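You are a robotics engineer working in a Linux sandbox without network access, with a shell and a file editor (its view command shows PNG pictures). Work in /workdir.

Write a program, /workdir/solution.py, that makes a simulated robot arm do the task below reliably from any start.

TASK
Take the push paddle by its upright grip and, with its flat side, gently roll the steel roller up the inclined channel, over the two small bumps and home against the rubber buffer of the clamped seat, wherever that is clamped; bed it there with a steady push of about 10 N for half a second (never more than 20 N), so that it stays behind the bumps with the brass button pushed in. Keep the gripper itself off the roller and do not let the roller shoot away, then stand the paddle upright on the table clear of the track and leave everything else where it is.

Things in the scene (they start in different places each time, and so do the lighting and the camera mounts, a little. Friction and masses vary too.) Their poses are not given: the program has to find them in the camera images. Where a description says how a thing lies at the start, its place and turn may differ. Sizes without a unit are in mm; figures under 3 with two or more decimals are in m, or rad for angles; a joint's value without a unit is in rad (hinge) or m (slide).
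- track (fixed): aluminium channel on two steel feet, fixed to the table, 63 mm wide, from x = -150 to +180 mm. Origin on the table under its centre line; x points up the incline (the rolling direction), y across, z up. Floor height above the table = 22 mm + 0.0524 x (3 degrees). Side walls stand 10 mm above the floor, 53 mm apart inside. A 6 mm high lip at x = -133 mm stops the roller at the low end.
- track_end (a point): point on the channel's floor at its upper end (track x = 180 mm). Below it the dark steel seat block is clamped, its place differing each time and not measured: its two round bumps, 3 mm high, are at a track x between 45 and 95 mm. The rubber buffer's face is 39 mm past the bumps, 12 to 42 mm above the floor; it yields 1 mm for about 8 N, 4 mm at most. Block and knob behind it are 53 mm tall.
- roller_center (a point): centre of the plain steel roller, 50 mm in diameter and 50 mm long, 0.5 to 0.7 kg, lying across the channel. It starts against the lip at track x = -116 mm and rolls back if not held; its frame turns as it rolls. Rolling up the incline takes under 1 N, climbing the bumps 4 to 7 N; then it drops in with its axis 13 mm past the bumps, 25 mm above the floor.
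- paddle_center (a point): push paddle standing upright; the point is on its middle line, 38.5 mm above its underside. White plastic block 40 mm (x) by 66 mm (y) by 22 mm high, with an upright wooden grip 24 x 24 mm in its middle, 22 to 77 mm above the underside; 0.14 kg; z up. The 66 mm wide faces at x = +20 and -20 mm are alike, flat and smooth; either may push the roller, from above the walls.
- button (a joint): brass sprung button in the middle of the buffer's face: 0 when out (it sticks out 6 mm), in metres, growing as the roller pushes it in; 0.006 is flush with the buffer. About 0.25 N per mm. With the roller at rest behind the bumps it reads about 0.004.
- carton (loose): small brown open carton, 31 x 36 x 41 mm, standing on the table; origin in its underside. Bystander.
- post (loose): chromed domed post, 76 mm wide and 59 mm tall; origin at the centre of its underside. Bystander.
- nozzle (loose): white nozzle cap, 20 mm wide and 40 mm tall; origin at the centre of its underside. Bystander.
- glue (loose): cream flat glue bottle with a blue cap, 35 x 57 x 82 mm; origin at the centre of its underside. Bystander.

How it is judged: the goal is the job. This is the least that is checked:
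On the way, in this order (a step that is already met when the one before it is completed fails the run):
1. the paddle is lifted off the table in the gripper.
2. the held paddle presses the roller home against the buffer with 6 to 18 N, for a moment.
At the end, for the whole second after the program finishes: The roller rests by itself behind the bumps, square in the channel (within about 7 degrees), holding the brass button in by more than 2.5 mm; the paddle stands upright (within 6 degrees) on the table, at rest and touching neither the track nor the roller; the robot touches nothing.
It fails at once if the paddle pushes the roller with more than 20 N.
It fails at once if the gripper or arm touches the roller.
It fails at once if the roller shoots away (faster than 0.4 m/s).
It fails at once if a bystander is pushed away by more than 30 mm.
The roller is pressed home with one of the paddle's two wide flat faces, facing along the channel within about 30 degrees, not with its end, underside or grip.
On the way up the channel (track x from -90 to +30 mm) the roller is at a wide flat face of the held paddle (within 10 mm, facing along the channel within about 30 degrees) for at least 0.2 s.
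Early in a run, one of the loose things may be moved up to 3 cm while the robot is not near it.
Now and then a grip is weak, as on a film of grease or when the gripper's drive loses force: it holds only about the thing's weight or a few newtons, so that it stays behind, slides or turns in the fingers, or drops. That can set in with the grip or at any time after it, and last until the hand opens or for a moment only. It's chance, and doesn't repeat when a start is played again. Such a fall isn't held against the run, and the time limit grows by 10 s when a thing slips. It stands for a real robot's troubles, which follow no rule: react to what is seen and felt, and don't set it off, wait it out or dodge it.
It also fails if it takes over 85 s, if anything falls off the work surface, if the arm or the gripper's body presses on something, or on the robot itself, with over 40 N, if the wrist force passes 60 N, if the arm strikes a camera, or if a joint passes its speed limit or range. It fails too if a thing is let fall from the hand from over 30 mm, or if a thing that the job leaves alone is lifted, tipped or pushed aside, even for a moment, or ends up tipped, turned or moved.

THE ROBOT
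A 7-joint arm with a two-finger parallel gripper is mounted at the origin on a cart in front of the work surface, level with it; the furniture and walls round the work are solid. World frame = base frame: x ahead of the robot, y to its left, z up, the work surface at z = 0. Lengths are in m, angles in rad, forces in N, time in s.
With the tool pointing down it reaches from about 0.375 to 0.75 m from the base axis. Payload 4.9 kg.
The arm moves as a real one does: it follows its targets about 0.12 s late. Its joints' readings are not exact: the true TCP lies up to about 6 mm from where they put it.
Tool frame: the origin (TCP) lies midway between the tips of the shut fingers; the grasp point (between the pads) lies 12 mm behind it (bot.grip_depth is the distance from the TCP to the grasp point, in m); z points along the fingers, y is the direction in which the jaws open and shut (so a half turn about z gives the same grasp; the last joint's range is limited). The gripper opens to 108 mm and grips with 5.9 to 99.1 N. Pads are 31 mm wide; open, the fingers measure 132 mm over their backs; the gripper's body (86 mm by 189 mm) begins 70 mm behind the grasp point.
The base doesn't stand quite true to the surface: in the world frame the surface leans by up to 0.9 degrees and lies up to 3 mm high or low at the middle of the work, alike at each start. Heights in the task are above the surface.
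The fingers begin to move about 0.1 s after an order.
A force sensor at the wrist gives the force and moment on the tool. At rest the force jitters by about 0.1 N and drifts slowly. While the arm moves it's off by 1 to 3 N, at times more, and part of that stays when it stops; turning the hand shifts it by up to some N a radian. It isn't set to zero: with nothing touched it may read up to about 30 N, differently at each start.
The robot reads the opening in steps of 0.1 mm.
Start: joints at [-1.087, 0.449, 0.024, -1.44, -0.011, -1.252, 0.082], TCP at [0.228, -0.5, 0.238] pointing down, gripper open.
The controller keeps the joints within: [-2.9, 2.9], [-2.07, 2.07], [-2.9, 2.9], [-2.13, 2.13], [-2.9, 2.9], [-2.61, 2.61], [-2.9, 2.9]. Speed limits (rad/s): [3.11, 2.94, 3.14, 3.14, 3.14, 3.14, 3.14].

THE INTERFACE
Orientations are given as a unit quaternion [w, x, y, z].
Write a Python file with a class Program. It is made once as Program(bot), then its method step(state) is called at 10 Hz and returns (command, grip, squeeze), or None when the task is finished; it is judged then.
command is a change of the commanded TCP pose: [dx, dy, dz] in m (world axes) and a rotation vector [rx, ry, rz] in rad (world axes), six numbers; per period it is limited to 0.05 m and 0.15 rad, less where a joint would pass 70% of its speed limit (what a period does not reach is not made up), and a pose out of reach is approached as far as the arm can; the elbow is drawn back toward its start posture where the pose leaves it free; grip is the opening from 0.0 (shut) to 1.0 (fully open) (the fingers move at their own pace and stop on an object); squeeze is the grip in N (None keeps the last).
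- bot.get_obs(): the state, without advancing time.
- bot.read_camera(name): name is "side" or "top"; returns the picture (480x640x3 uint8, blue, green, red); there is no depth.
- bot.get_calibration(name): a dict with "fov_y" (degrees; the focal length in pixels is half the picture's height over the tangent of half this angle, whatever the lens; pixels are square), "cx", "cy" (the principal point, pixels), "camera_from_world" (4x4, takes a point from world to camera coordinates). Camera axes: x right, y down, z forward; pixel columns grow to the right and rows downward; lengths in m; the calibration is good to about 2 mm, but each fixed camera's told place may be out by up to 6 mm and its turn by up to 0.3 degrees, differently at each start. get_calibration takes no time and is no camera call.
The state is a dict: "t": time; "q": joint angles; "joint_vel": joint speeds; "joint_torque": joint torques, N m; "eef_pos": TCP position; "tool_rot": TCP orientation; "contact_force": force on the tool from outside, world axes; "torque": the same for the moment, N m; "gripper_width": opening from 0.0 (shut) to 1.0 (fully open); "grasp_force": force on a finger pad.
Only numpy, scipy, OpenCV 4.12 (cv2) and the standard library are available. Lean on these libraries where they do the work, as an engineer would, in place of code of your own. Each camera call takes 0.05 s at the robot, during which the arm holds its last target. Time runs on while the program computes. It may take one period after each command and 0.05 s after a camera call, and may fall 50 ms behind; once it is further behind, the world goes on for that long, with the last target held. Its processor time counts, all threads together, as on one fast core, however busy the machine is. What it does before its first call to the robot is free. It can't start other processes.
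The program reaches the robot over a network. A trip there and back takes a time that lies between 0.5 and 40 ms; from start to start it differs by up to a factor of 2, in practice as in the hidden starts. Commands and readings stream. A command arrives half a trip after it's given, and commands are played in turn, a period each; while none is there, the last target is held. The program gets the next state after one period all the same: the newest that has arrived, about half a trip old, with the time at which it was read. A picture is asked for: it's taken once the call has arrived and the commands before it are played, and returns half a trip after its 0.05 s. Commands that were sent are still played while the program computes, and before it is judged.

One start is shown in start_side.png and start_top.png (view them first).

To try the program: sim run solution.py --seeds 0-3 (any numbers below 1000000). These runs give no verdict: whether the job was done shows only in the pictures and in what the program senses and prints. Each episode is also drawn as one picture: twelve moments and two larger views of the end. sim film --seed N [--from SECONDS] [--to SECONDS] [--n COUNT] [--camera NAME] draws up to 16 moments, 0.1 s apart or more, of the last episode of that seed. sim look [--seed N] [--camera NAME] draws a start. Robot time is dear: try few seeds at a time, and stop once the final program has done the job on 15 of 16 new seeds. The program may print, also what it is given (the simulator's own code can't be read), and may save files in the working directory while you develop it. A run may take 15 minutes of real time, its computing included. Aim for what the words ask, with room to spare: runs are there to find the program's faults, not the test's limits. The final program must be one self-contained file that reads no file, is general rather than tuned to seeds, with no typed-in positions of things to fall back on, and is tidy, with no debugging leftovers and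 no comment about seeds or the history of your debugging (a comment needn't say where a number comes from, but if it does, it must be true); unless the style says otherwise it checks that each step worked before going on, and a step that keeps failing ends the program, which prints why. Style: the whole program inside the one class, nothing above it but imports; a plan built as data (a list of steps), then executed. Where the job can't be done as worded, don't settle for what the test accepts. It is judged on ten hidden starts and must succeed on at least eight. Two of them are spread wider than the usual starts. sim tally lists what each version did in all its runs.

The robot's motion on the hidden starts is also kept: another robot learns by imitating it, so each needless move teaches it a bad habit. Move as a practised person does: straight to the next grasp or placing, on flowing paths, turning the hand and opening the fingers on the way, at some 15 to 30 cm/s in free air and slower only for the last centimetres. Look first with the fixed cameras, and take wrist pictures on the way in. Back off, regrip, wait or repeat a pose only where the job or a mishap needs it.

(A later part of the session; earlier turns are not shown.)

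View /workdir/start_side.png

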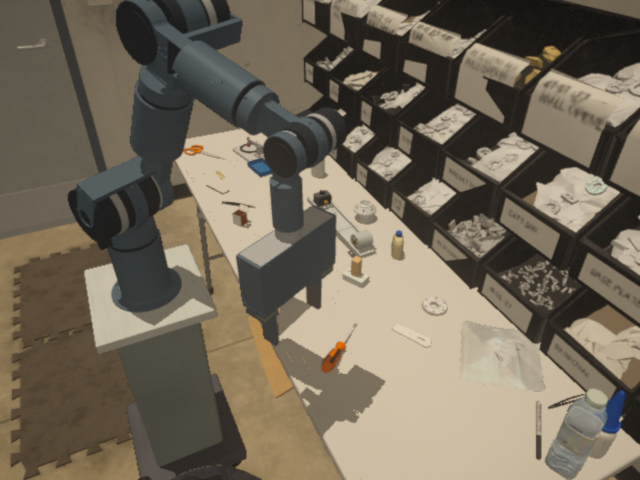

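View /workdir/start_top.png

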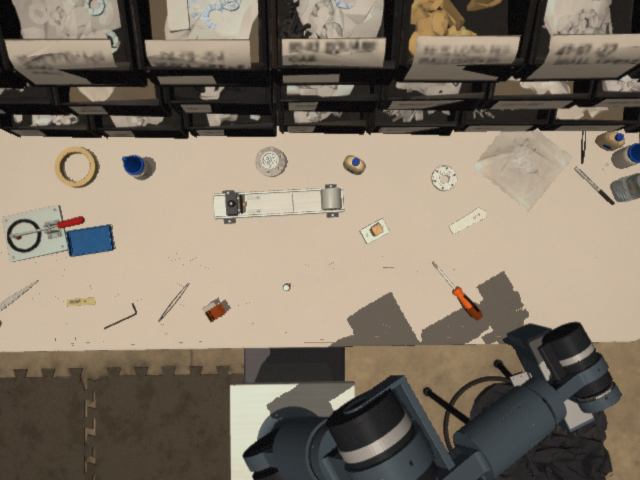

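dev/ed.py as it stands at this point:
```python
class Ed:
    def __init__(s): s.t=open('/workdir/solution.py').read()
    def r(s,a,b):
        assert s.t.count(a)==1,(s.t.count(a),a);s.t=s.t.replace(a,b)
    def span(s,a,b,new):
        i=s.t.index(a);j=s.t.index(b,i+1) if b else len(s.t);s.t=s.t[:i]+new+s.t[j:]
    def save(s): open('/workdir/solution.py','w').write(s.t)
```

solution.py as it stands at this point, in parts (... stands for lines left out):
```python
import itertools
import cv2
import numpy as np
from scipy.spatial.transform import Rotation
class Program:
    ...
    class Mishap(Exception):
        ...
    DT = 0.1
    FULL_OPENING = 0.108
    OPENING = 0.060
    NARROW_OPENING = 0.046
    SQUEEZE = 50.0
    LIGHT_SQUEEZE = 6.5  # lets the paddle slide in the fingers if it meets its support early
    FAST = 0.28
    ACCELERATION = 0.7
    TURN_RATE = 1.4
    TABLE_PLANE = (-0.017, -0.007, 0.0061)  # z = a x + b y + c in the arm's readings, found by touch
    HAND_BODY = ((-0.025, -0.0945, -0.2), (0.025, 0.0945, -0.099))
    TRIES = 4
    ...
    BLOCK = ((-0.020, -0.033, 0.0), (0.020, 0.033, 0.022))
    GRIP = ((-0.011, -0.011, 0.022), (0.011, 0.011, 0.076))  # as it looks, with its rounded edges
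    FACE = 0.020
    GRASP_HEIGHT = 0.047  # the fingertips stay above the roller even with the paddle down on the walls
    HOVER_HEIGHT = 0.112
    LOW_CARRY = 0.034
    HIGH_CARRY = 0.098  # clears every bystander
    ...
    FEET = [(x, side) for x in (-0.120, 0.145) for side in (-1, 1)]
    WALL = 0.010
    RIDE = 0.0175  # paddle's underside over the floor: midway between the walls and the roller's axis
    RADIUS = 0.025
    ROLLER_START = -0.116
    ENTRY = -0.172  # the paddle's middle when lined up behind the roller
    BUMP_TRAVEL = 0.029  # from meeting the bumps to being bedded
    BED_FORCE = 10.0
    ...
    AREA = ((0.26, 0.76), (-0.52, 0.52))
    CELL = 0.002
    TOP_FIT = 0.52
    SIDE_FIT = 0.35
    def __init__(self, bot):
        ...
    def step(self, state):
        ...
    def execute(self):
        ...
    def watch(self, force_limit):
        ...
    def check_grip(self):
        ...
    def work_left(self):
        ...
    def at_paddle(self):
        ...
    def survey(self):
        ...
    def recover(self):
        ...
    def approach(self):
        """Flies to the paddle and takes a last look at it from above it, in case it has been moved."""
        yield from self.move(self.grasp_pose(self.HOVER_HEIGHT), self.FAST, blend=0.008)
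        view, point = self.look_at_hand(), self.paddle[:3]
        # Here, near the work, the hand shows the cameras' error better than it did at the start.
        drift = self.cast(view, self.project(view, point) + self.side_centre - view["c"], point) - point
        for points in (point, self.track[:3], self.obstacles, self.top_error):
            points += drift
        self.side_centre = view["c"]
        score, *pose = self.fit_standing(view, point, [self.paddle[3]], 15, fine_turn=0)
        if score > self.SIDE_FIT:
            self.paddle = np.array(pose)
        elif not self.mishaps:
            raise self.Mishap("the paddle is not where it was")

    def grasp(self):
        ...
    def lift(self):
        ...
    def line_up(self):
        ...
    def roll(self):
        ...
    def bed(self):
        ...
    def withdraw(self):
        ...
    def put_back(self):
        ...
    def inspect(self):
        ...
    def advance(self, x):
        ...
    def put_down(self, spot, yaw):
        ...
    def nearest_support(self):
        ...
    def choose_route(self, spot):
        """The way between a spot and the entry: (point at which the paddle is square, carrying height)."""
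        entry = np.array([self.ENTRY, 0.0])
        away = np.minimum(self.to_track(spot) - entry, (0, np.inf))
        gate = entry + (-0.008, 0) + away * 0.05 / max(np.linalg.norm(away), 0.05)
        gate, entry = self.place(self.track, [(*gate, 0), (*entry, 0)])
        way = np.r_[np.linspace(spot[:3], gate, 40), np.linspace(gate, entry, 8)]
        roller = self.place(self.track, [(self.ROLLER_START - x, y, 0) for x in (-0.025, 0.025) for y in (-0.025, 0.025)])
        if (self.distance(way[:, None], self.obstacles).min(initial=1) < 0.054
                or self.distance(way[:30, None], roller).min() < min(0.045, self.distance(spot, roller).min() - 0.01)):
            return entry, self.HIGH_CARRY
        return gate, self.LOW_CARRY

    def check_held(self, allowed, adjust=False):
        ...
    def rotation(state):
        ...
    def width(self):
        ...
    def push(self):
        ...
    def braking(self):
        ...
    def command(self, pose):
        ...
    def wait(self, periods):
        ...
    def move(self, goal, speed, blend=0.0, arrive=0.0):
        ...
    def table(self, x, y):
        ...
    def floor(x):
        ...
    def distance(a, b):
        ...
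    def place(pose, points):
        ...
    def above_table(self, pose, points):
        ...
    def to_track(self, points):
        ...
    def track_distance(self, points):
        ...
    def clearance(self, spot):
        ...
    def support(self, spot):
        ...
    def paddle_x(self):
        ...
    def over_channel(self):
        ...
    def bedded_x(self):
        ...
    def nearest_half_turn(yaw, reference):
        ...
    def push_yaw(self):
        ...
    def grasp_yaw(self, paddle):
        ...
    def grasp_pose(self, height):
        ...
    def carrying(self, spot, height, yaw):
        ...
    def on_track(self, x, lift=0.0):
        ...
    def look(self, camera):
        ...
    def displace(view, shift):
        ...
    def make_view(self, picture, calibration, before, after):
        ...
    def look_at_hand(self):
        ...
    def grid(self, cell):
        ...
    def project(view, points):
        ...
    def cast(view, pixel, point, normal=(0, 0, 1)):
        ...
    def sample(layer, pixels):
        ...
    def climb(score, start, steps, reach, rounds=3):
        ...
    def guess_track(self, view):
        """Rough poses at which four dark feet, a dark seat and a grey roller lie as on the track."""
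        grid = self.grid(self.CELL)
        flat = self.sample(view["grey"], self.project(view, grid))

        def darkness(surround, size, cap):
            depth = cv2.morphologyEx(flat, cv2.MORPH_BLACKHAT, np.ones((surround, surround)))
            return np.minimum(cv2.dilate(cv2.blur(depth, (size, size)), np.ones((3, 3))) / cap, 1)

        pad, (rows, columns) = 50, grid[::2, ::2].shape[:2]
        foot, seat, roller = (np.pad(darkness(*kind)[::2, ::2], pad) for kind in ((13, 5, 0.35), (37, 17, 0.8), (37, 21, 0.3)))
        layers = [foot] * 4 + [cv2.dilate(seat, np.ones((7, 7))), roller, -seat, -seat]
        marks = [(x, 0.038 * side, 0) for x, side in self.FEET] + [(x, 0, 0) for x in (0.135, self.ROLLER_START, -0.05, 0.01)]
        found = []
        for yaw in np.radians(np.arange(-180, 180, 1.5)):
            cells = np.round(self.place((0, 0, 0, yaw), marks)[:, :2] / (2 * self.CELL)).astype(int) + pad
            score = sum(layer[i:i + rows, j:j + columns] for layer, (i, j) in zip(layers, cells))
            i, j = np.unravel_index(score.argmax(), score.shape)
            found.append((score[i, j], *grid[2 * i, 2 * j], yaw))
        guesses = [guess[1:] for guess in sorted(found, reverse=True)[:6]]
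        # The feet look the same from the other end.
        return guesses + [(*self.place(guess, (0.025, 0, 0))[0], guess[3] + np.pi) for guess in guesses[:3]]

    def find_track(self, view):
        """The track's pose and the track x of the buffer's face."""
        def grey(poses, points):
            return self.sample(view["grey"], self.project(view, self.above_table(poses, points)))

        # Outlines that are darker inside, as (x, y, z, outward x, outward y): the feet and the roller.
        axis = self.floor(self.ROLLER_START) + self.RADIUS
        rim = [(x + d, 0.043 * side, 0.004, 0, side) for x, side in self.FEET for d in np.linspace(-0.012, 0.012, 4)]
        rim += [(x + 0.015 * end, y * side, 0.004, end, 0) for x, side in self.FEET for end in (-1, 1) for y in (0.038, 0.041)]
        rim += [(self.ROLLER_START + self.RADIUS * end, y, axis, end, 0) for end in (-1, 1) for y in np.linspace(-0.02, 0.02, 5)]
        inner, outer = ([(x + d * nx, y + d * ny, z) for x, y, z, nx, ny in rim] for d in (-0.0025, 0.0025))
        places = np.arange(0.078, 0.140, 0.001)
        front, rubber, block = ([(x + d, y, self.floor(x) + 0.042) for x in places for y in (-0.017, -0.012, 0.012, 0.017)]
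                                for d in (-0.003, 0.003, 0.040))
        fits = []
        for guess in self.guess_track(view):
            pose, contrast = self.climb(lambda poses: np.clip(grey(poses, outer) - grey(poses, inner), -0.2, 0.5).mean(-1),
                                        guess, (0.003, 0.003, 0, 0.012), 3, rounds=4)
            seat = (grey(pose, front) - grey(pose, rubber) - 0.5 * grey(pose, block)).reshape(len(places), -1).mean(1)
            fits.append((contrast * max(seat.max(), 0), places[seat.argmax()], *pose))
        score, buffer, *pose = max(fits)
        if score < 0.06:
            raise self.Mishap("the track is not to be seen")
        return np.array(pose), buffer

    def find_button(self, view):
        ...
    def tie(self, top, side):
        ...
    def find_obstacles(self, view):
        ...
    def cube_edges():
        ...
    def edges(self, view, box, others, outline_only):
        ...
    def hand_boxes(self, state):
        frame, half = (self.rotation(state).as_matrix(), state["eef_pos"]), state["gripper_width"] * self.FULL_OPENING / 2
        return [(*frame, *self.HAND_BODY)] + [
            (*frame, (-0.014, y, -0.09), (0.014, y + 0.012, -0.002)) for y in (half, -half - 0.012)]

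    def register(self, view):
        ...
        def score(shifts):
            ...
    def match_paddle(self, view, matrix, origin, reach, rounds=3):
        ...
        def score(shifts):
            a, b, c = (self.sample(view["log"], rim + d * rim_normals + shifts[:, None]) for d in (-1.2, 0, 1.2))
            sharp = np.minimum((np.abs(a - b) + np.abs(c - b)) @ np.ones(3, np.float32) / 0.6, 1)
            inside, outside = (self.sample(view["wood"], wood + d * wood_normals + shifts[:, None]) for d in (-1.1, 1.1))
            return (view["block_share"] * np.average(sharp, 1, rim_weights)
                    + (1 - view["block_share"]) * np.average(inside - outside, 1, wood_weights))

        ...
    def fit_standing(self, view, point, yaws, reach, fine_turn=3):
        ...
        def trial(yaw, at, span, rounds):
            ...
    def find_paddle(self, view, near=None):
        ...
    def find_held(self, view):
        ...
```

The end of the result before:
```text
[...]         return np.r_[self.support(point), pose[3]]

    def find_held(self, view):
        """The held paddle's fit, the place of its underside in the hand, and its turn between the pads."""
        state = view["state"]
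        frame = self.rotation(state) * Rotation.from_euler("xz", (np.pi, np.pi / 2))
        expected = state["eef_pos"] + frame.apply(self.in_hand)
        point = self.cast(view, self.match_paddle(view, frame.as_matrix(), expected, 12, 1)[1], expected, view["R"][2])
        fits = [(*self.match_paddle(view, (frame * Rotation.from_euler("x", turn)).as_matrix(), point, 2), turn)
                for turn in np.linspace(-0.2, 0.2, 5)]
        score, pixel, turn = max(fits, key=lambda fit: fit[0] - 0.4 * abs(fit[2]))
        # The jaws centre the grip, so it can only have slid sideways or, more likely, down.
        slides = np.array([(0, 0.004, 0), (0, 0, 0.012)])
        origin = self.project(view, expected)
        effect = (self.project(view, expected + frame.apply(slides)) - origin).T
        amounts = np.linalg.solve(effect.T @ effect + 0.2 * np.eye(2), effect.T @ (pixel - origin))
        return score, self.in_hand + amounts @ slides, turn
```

```bash
cd /workdir; python3 - <<'E'
import sys;sys.path.insert(0,'dev')
from ed import Ed
e=Ed()
e.r('''        roller = self.place(self.track, [(self.ROLLER_START - x, y, 0) for x in (-0.025, 0.025) for y in (-0.025, 0.025)])
''','''        sides = (-self.RADIUS, self.RADIUS)
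        roller = self.place(self.track, [(self.ROLLER_START + x, y, 0) for x in sides for y in sides])
''')
e.r('''        foot, seat, roller = (np.pad(darkness(*kind)[::2, ::2], pad) for kind in ((13, 5, 0.35), (37, 17, 0.8), (37, 21, 0.3)))
''','''        foot, seat, roller = (np.pad(darkness(*kind)[::2, ::2], pad)
                              for kind in ((13, 5, 0.35), (37, 17, 0.8), (37, 21, 0.3)))
''')
e.r('''self.FEET] + [(x, 0, 0) for x in (0.135, self.ROLLER_START, -0.05, 0.01)]''','''self.FEET]
        marks += [(x, 0, 0) for x in (0.135, self.ROLLER_START, -0.05, 0.01)]  # seat, roller, and bare floor twice''')
e.r("end, 0) for x, side in self.FEET for end","end, 0)\n                for x, side in self.FEET for end")
e.r("axis, end, 0) for end","axis, end, 0)\n                for end")
e.r('''        front, rubber, block = ([(x + d, y, self.floor(x) + 0.042) for x in places for y in (-0.017, -0.012, 0.012, 0.017)]
                                for d in (-0.003, 0.003, 0.040))
        fits = []
''','''        beside_button = (-0.017, -0.012, 0.012, 0.017)
        front, rubber, block = ([(x + d, y, self.floor(x) + 0.042) for x in places for y in beside_button]
                                for d in (-0.003, 0.003, 0.040))

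        def outlined(poses):
            return np.clip(grey(poses, outer) - grey(poses, inner), -0.2, 0.5).mean(-1)

        fits = []
''')
e.span("            pose, contrast = self.climb(lambda","            seat = (grey","            pose, contrast = self.climb(outlined, guess, (0.003, 0.003, 0, 0.012), 3, rounds=4)\n")
e.r('''        frame, half = (self.rotation(state).as_matrix(), state["eef_pos"]), state["gripper_width"] * self.FULL_OPENING / 2
''','''        frame = (self.rotation(state).as_matrix(), state["eef_pos"])
        half = state["gripper_width"] * self.FULL_OPENING / 2
''')
e.r('''(self.sample(view["wood"], wood + d * wood_normals + shifts[:, None]) for d''','''(self.sample(view["wood"], wood + d * wood_normals + shifts[:, None])
                               for d''')
e.r("takes a last look at it from above it, in case","takes a last look while over it, in case")
e.save()
E
awk 'length>120{print NR}' solution.py
echo '{"268150":["line up",0.5,0.4,1],"238112":["put back",1.0,0.4,1],"211586":["put back",0.5,0.4,1],"174472":["line up",0.7,0.4,1]}' > dev/faults.json
cat dev/v_dev.py dev/wrap.py dev/fault.py > dev/t.py; sim run dev/t.py --seeds 0,1,205,207 | grep -v 'printed\|tie\|^      \|held \|bed -\|bed 0'| cut -c1-150
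```

```text
seed 0: ran (14.86 s, 0.13 s of it while the program computed)
  peaks (forces smoothed over 0.04 s; joint_speed as a share of its limit): {'wrist_N': 10.28, 'joint_speed': 0.35}
    paddle [[0.801, 0.521, -0.321, -0.0, 0.254], [0.402, 0.669, -0.135, -0.004, 0.314]]
    hover [-0.0006  0.0015 -0.    ] [-0.0027 -0.0018] 0.72
    id 211586
    FAULT put back 10.8 0.4 1
    11.4 s, put back: the paddle is not between the fingers
    paddle [[0.886, 0.548, -0.247, -0.001, 1.698]]
    button 0.10859965979467885 0.11661359407498323
    Done: the roller is bedded and the paddle stands on the table.
seed 1: ran (20.16 s, 0.29 s of it while the program computed)
  peaks (forces smoothed over 0.04 s; joint_speed as a share of its limit): {'wrist_N': 11.22, 'joint_speed': 0.41}
    paddle [[0.813, 0.451, -0.181, -0.0, 0.247], [0.246, 0.373, 0.507, -0.004, 3.015]]
    hover [-0.0011 -0.0006 -0.    ] [-0.0021 -0.0025] 0.85
    FAULT line up 4.0 0.4 1
    4.6 s, line up: the paddle is not between the fingers
    id 268150
    paddle [[0.842, 0.511, -0.159, -0.001, 1.13], [0.389, 0.667, -0.178, -0.004, 2.895]]
    hover [ 0.0016  0.003  -0.    ] [-0.0006  0.0003] 0.88
    button 0.10759036374297448 0.11336991664996479
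    stands 0.8220794511547165
    Done: the roller is bedded and the paddle stands on the table.
seed 205: ran (15.65 s, 0.14 s of it while the program computed)
  peaks (forces smoothed over 0.04 s; joint_speed as a share of its limit): {'wrist_N': 25.5, 'joint_speed': 0.17}
    paddle [[0.849, 0.406, -0.249, 0.001, 1.354], [0.421, 0.73, -0.22, -0.005, 0.284]]
    hover [-0.0012  0.0006 -0.    ] [-0.0067  0.0191] 0.87
    FAULT line up 3.8 0.4 1
    4.2 s, line up: the paddle has slipped in the fingers
    id 174472
    button 0.1003067457984169 0.10729714116505418
    stands 0.8969321650367676
    Done: the roller is bedded and the paddle stands on the table.
seed 207: ran (16.1 s, 0.28 s of it while the program computed)
  peaks (forces smoothed over 0.04 s; joint_speed as a share of its limit): {'wrist_N': 10.85, 'joint_speed': 0.44}
    paddle [[0.851, 0.618, -0.266, -0.003, 2.296], [0.407, 0.664, -0.166, -0.004, 0.09]]
    hover [ 0.0042  0.0063 -0.    ] [ 0.0056 -0.014 ] 0.83
    id 238112
    FAULT put back 11.5 0.4 1
    12.1 s, put back: the paddle is not between the fingers
    paddle [[0.819, 0.629, -0.221, -0.003, 1.571], [0.487, 0.661, -0.162, -0.004, 2.042]]
    button 0.11394061940873103 0.11937764381331795
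    Done: the roller is bedded and the paddle stands on the table.
seed 0 drawn, picture: /workdir/pics/film_47_0.png
seed 1 drawn, picture: /workdir/pics/film_47_1.png
seed 205 drawn, picture: /workdir/pics/film_47_205.png
seed 207 drawn, picture: /workdir/pics/film_47_207.png
4 run
```

```bash
cd /workdir; sim run solution.py --seeds 5000-5007 > dev/f1.txt; grep -v 'printed\|drawn' dev/f1.txt | sed 's/(forces.*limit)//'; sim run solution.py --seeds 5008-5015 > dev/f2.txt; grep -v 'printed\|drawn' dev/f2.txt| sed 's/(forces.*limit)//'; sim tally | tail -8
python3 - <<'E'
import cv2,glob,numpy as np
A=[];B=[]
for s in range(5000,5016):
    im=cv2.imread(sorted(glob.glob('/workdir/pics/film_*_%d.png'%s))[-1]);a=im[800:990,130:450];b=im[810:1000,830:1010]
    A.append(np.hstack([a,b]))
cv2.imwrite('/workdir/pics/A.png',cv2.resize(np.vstack([np.hstack(A[i:i+3]+[A[0]*0]*(3-len(A[i:i+3]))) for i in range(0,16,3)]),None,fx=1.3,fy=1.3,interpolation=cv2.INTER_CUBIC))
E
```

View /workdir/pics/A.png

```text
seed 5000: ran (14.57 s, 0.2 s of it while the program computed)
  peaks : {'wrist_N': 11.51, 'joint_speed': 0.37}
    9.9 s, bed: held 10.4 N against the buffer
    Done: the roller is bedded and the paddle stands on the table.
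seed 5001: ran (23.46 s, 0.24 s of it while the program computed)
  peaks : {'wrist_N': 10.55, 'joint_speed': 0.24}
    3.6 s, lift: the paddle does not show in the hand
    5.2 s, lift: the paddle does not show in the hand
    18.3 s, bed: held 10.2 N against the buffer
    Done: the roller is bedded and the paddle stands on the table.
seed 5002: ran (16.08 s, 0.2 s of it while the program computed)
  peaks : {'wrist_N': 11.94, 'joint_speed': 0.51}
    10.8 s, bed: held 11.1 N against the buffer
    Done: the roller is bedded and the paddle stands on the table.
seed 5003: ran (14.74 s, 0.26 s of it while the program computed)
  peaks : {'wrist_N': 11.22, 'joint_speed': 0.42}
    10.0 s, bed: held 10.9 N against the buffer
    Done: the roller is bedded and the paddle stands on the table.
seed 5004: ran (15.31 s, 0.33 s of it while the program computed)
  peaks : {'wrist_N': 10.49, 'joint_speed': 0.47}
    10.4 s, bed: held 9.9 N against the buffer
    Done: the roller is bedded and the paddle stands on the table.
seed 5005: ran (15.7 s, 0.23 s of it while the program computed)
  peaks : {'wrist_N': 11.78, 'joint_speed': 0.34}
    10.4 s, bed: held 9.3 N against the buffer
    Done: the roller is bedded and the paddle stands on the table.
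seed 5006: ran (16.15 s, 0.23 s of it while the program computed)
  peaks : {'wrist_N': 10.85, 'joint_speed': 0.27}
    10.9 s, bed: held 10.4 N against the buffer
    Done: the roller is bedded and the paddle stands on the table.
seed 5007: ran (22.8 s, 0.18 s of it while the program computed)
  peaks : {'wrist_N': 12.24, 'joint_speed': 0.3}
    3.3 s, lift: the paddle has slipped in the fingers
    5.0 s, lift: the paddle has slipped in the fingers
    17.7 s, bed: held 10.3 N against the buffer
    Done: the roller is bedded and the paddle stands on the table.
8 run
seed 5008: ran (16.66 s, 0.12 s of it while the program computed)
  peaks : {'wrist_N': 12.94, 'joint_speed': 0.44}
    4.9 s, roll: the grip has lost its force
    12.1 s, bed: held 10.0 N against the buffer
    Done: the roller is bedded and the paddle stands on the table.
seed 5009: ran (14.95 s, 0.17 s of it while the program computed)
  peaks : {'wrist_N': 11.79, 'joint_speed': 0.44}
    10.3 s, bed: held 11.2 N against the buffer
    Done: the roller is bedded and the paddle stands on the table.
seed 5010: ran (15.32 s, 0.24 s of it while the program computed)
  peaks : {'wrist_N': 10.52, 'joint_speed': 0.29}
    10.1 s, bed: held 10.4 N against the buffer
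    Done: the roller is bedded and the paddle stands on the table.
seed 5011: ran (16.36 s, 0.23 s of it while the program computed)
  peaks : {'wrist_N': 12.52, 'joint_speed': 0.28}
    10.9 s, bed: held 10.1 N against the buffer
    Done: the roller is bedded and the paddle stands on the table.
seed 5012: ran (16.33 s, 0.2 s of it while the program computed)
  peaks : {'wrist_N': 10.69, 'joint_speed': 0.29}
    11.0 s, bed: held 10.2 N against the buffer
    Done: the roller is bedded and the paddle stands on the table.
seed 5013: ran (15.51 s, 0.17 s of it while the program computed)
  peaks : {'wrist_N': 10.41, 'joint_speed': 0.36}
    10.7 s, bed: held 10.4 N against the buffer
    Done: the roller is bedded and the paddle stands on the table.
seed 5014: ran (15.3 s, 0.17 s of it while the program computed)
  peaks : {'wrist_N': 10.53, 'joint_speed': 0.25}
    10.4 s, bed: held 9.9 N against the buffer
    Done: the roller is bedded and the paddle stands on the table.
seed 5015: ran (15.52 s, 0.19 s of it while the program computed)
  peaks : {'wrist_N': 11.19, 'joint_speed': 0.24}
    10.6 s, bed: held 10.6 N against the buffer
    Done: the roller is bedded and the paddle stands on the table.
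8 run
version 2, dev/ex1.py: 3 runs, on seeds 0,2,7; peak wrist force 48 N, highest fall 0 mm, largest shift of a thing to be left alone 0 mm
version 3, dev/t.py: 3 runs, on seeds 0-2; peak wrist force 13 N, highest fall 0 mm, largest shift of a thing to be left alone 0 mm
version 4, dev/t.py: 4 runs, on seeds 0-3; peak wrist force 16 N, highest fall 0 mm, largest shift of a thing to be left alone 0 mm
version 5, dev/t.py: 6 runs, on seeds 1,3,103,116,145,149; peak wrist force 17 N, highest fall 0 mm, largest shift of a thing to be left alone 0 mm
version 6, dev/t.py: 7 runs, on seeds 0-3,116,145,149; peak wrist force 11 N, highest fall 76 mm, largest shift of a thing to be left alone 0 mm
version 7, dev/t.py: 8 runs, on seeds 200-207; peak wrist force 14 N, highest fall 0 mm, largest shift of a thing to be left alone 0 mm
version 8, dev/t.py: 4 runs, on seeds 0-1,205,207; peak wrist force 26 N, highest fall 22 mm, largest shift of a thing to be left alone 0 mm
version 9, solution.py as it stands: 16 runs, on seeds 5000-5015; peak wrist force 13 N, highest fall 0 mm, largest shift of a thing to be left alone 0 mm
```

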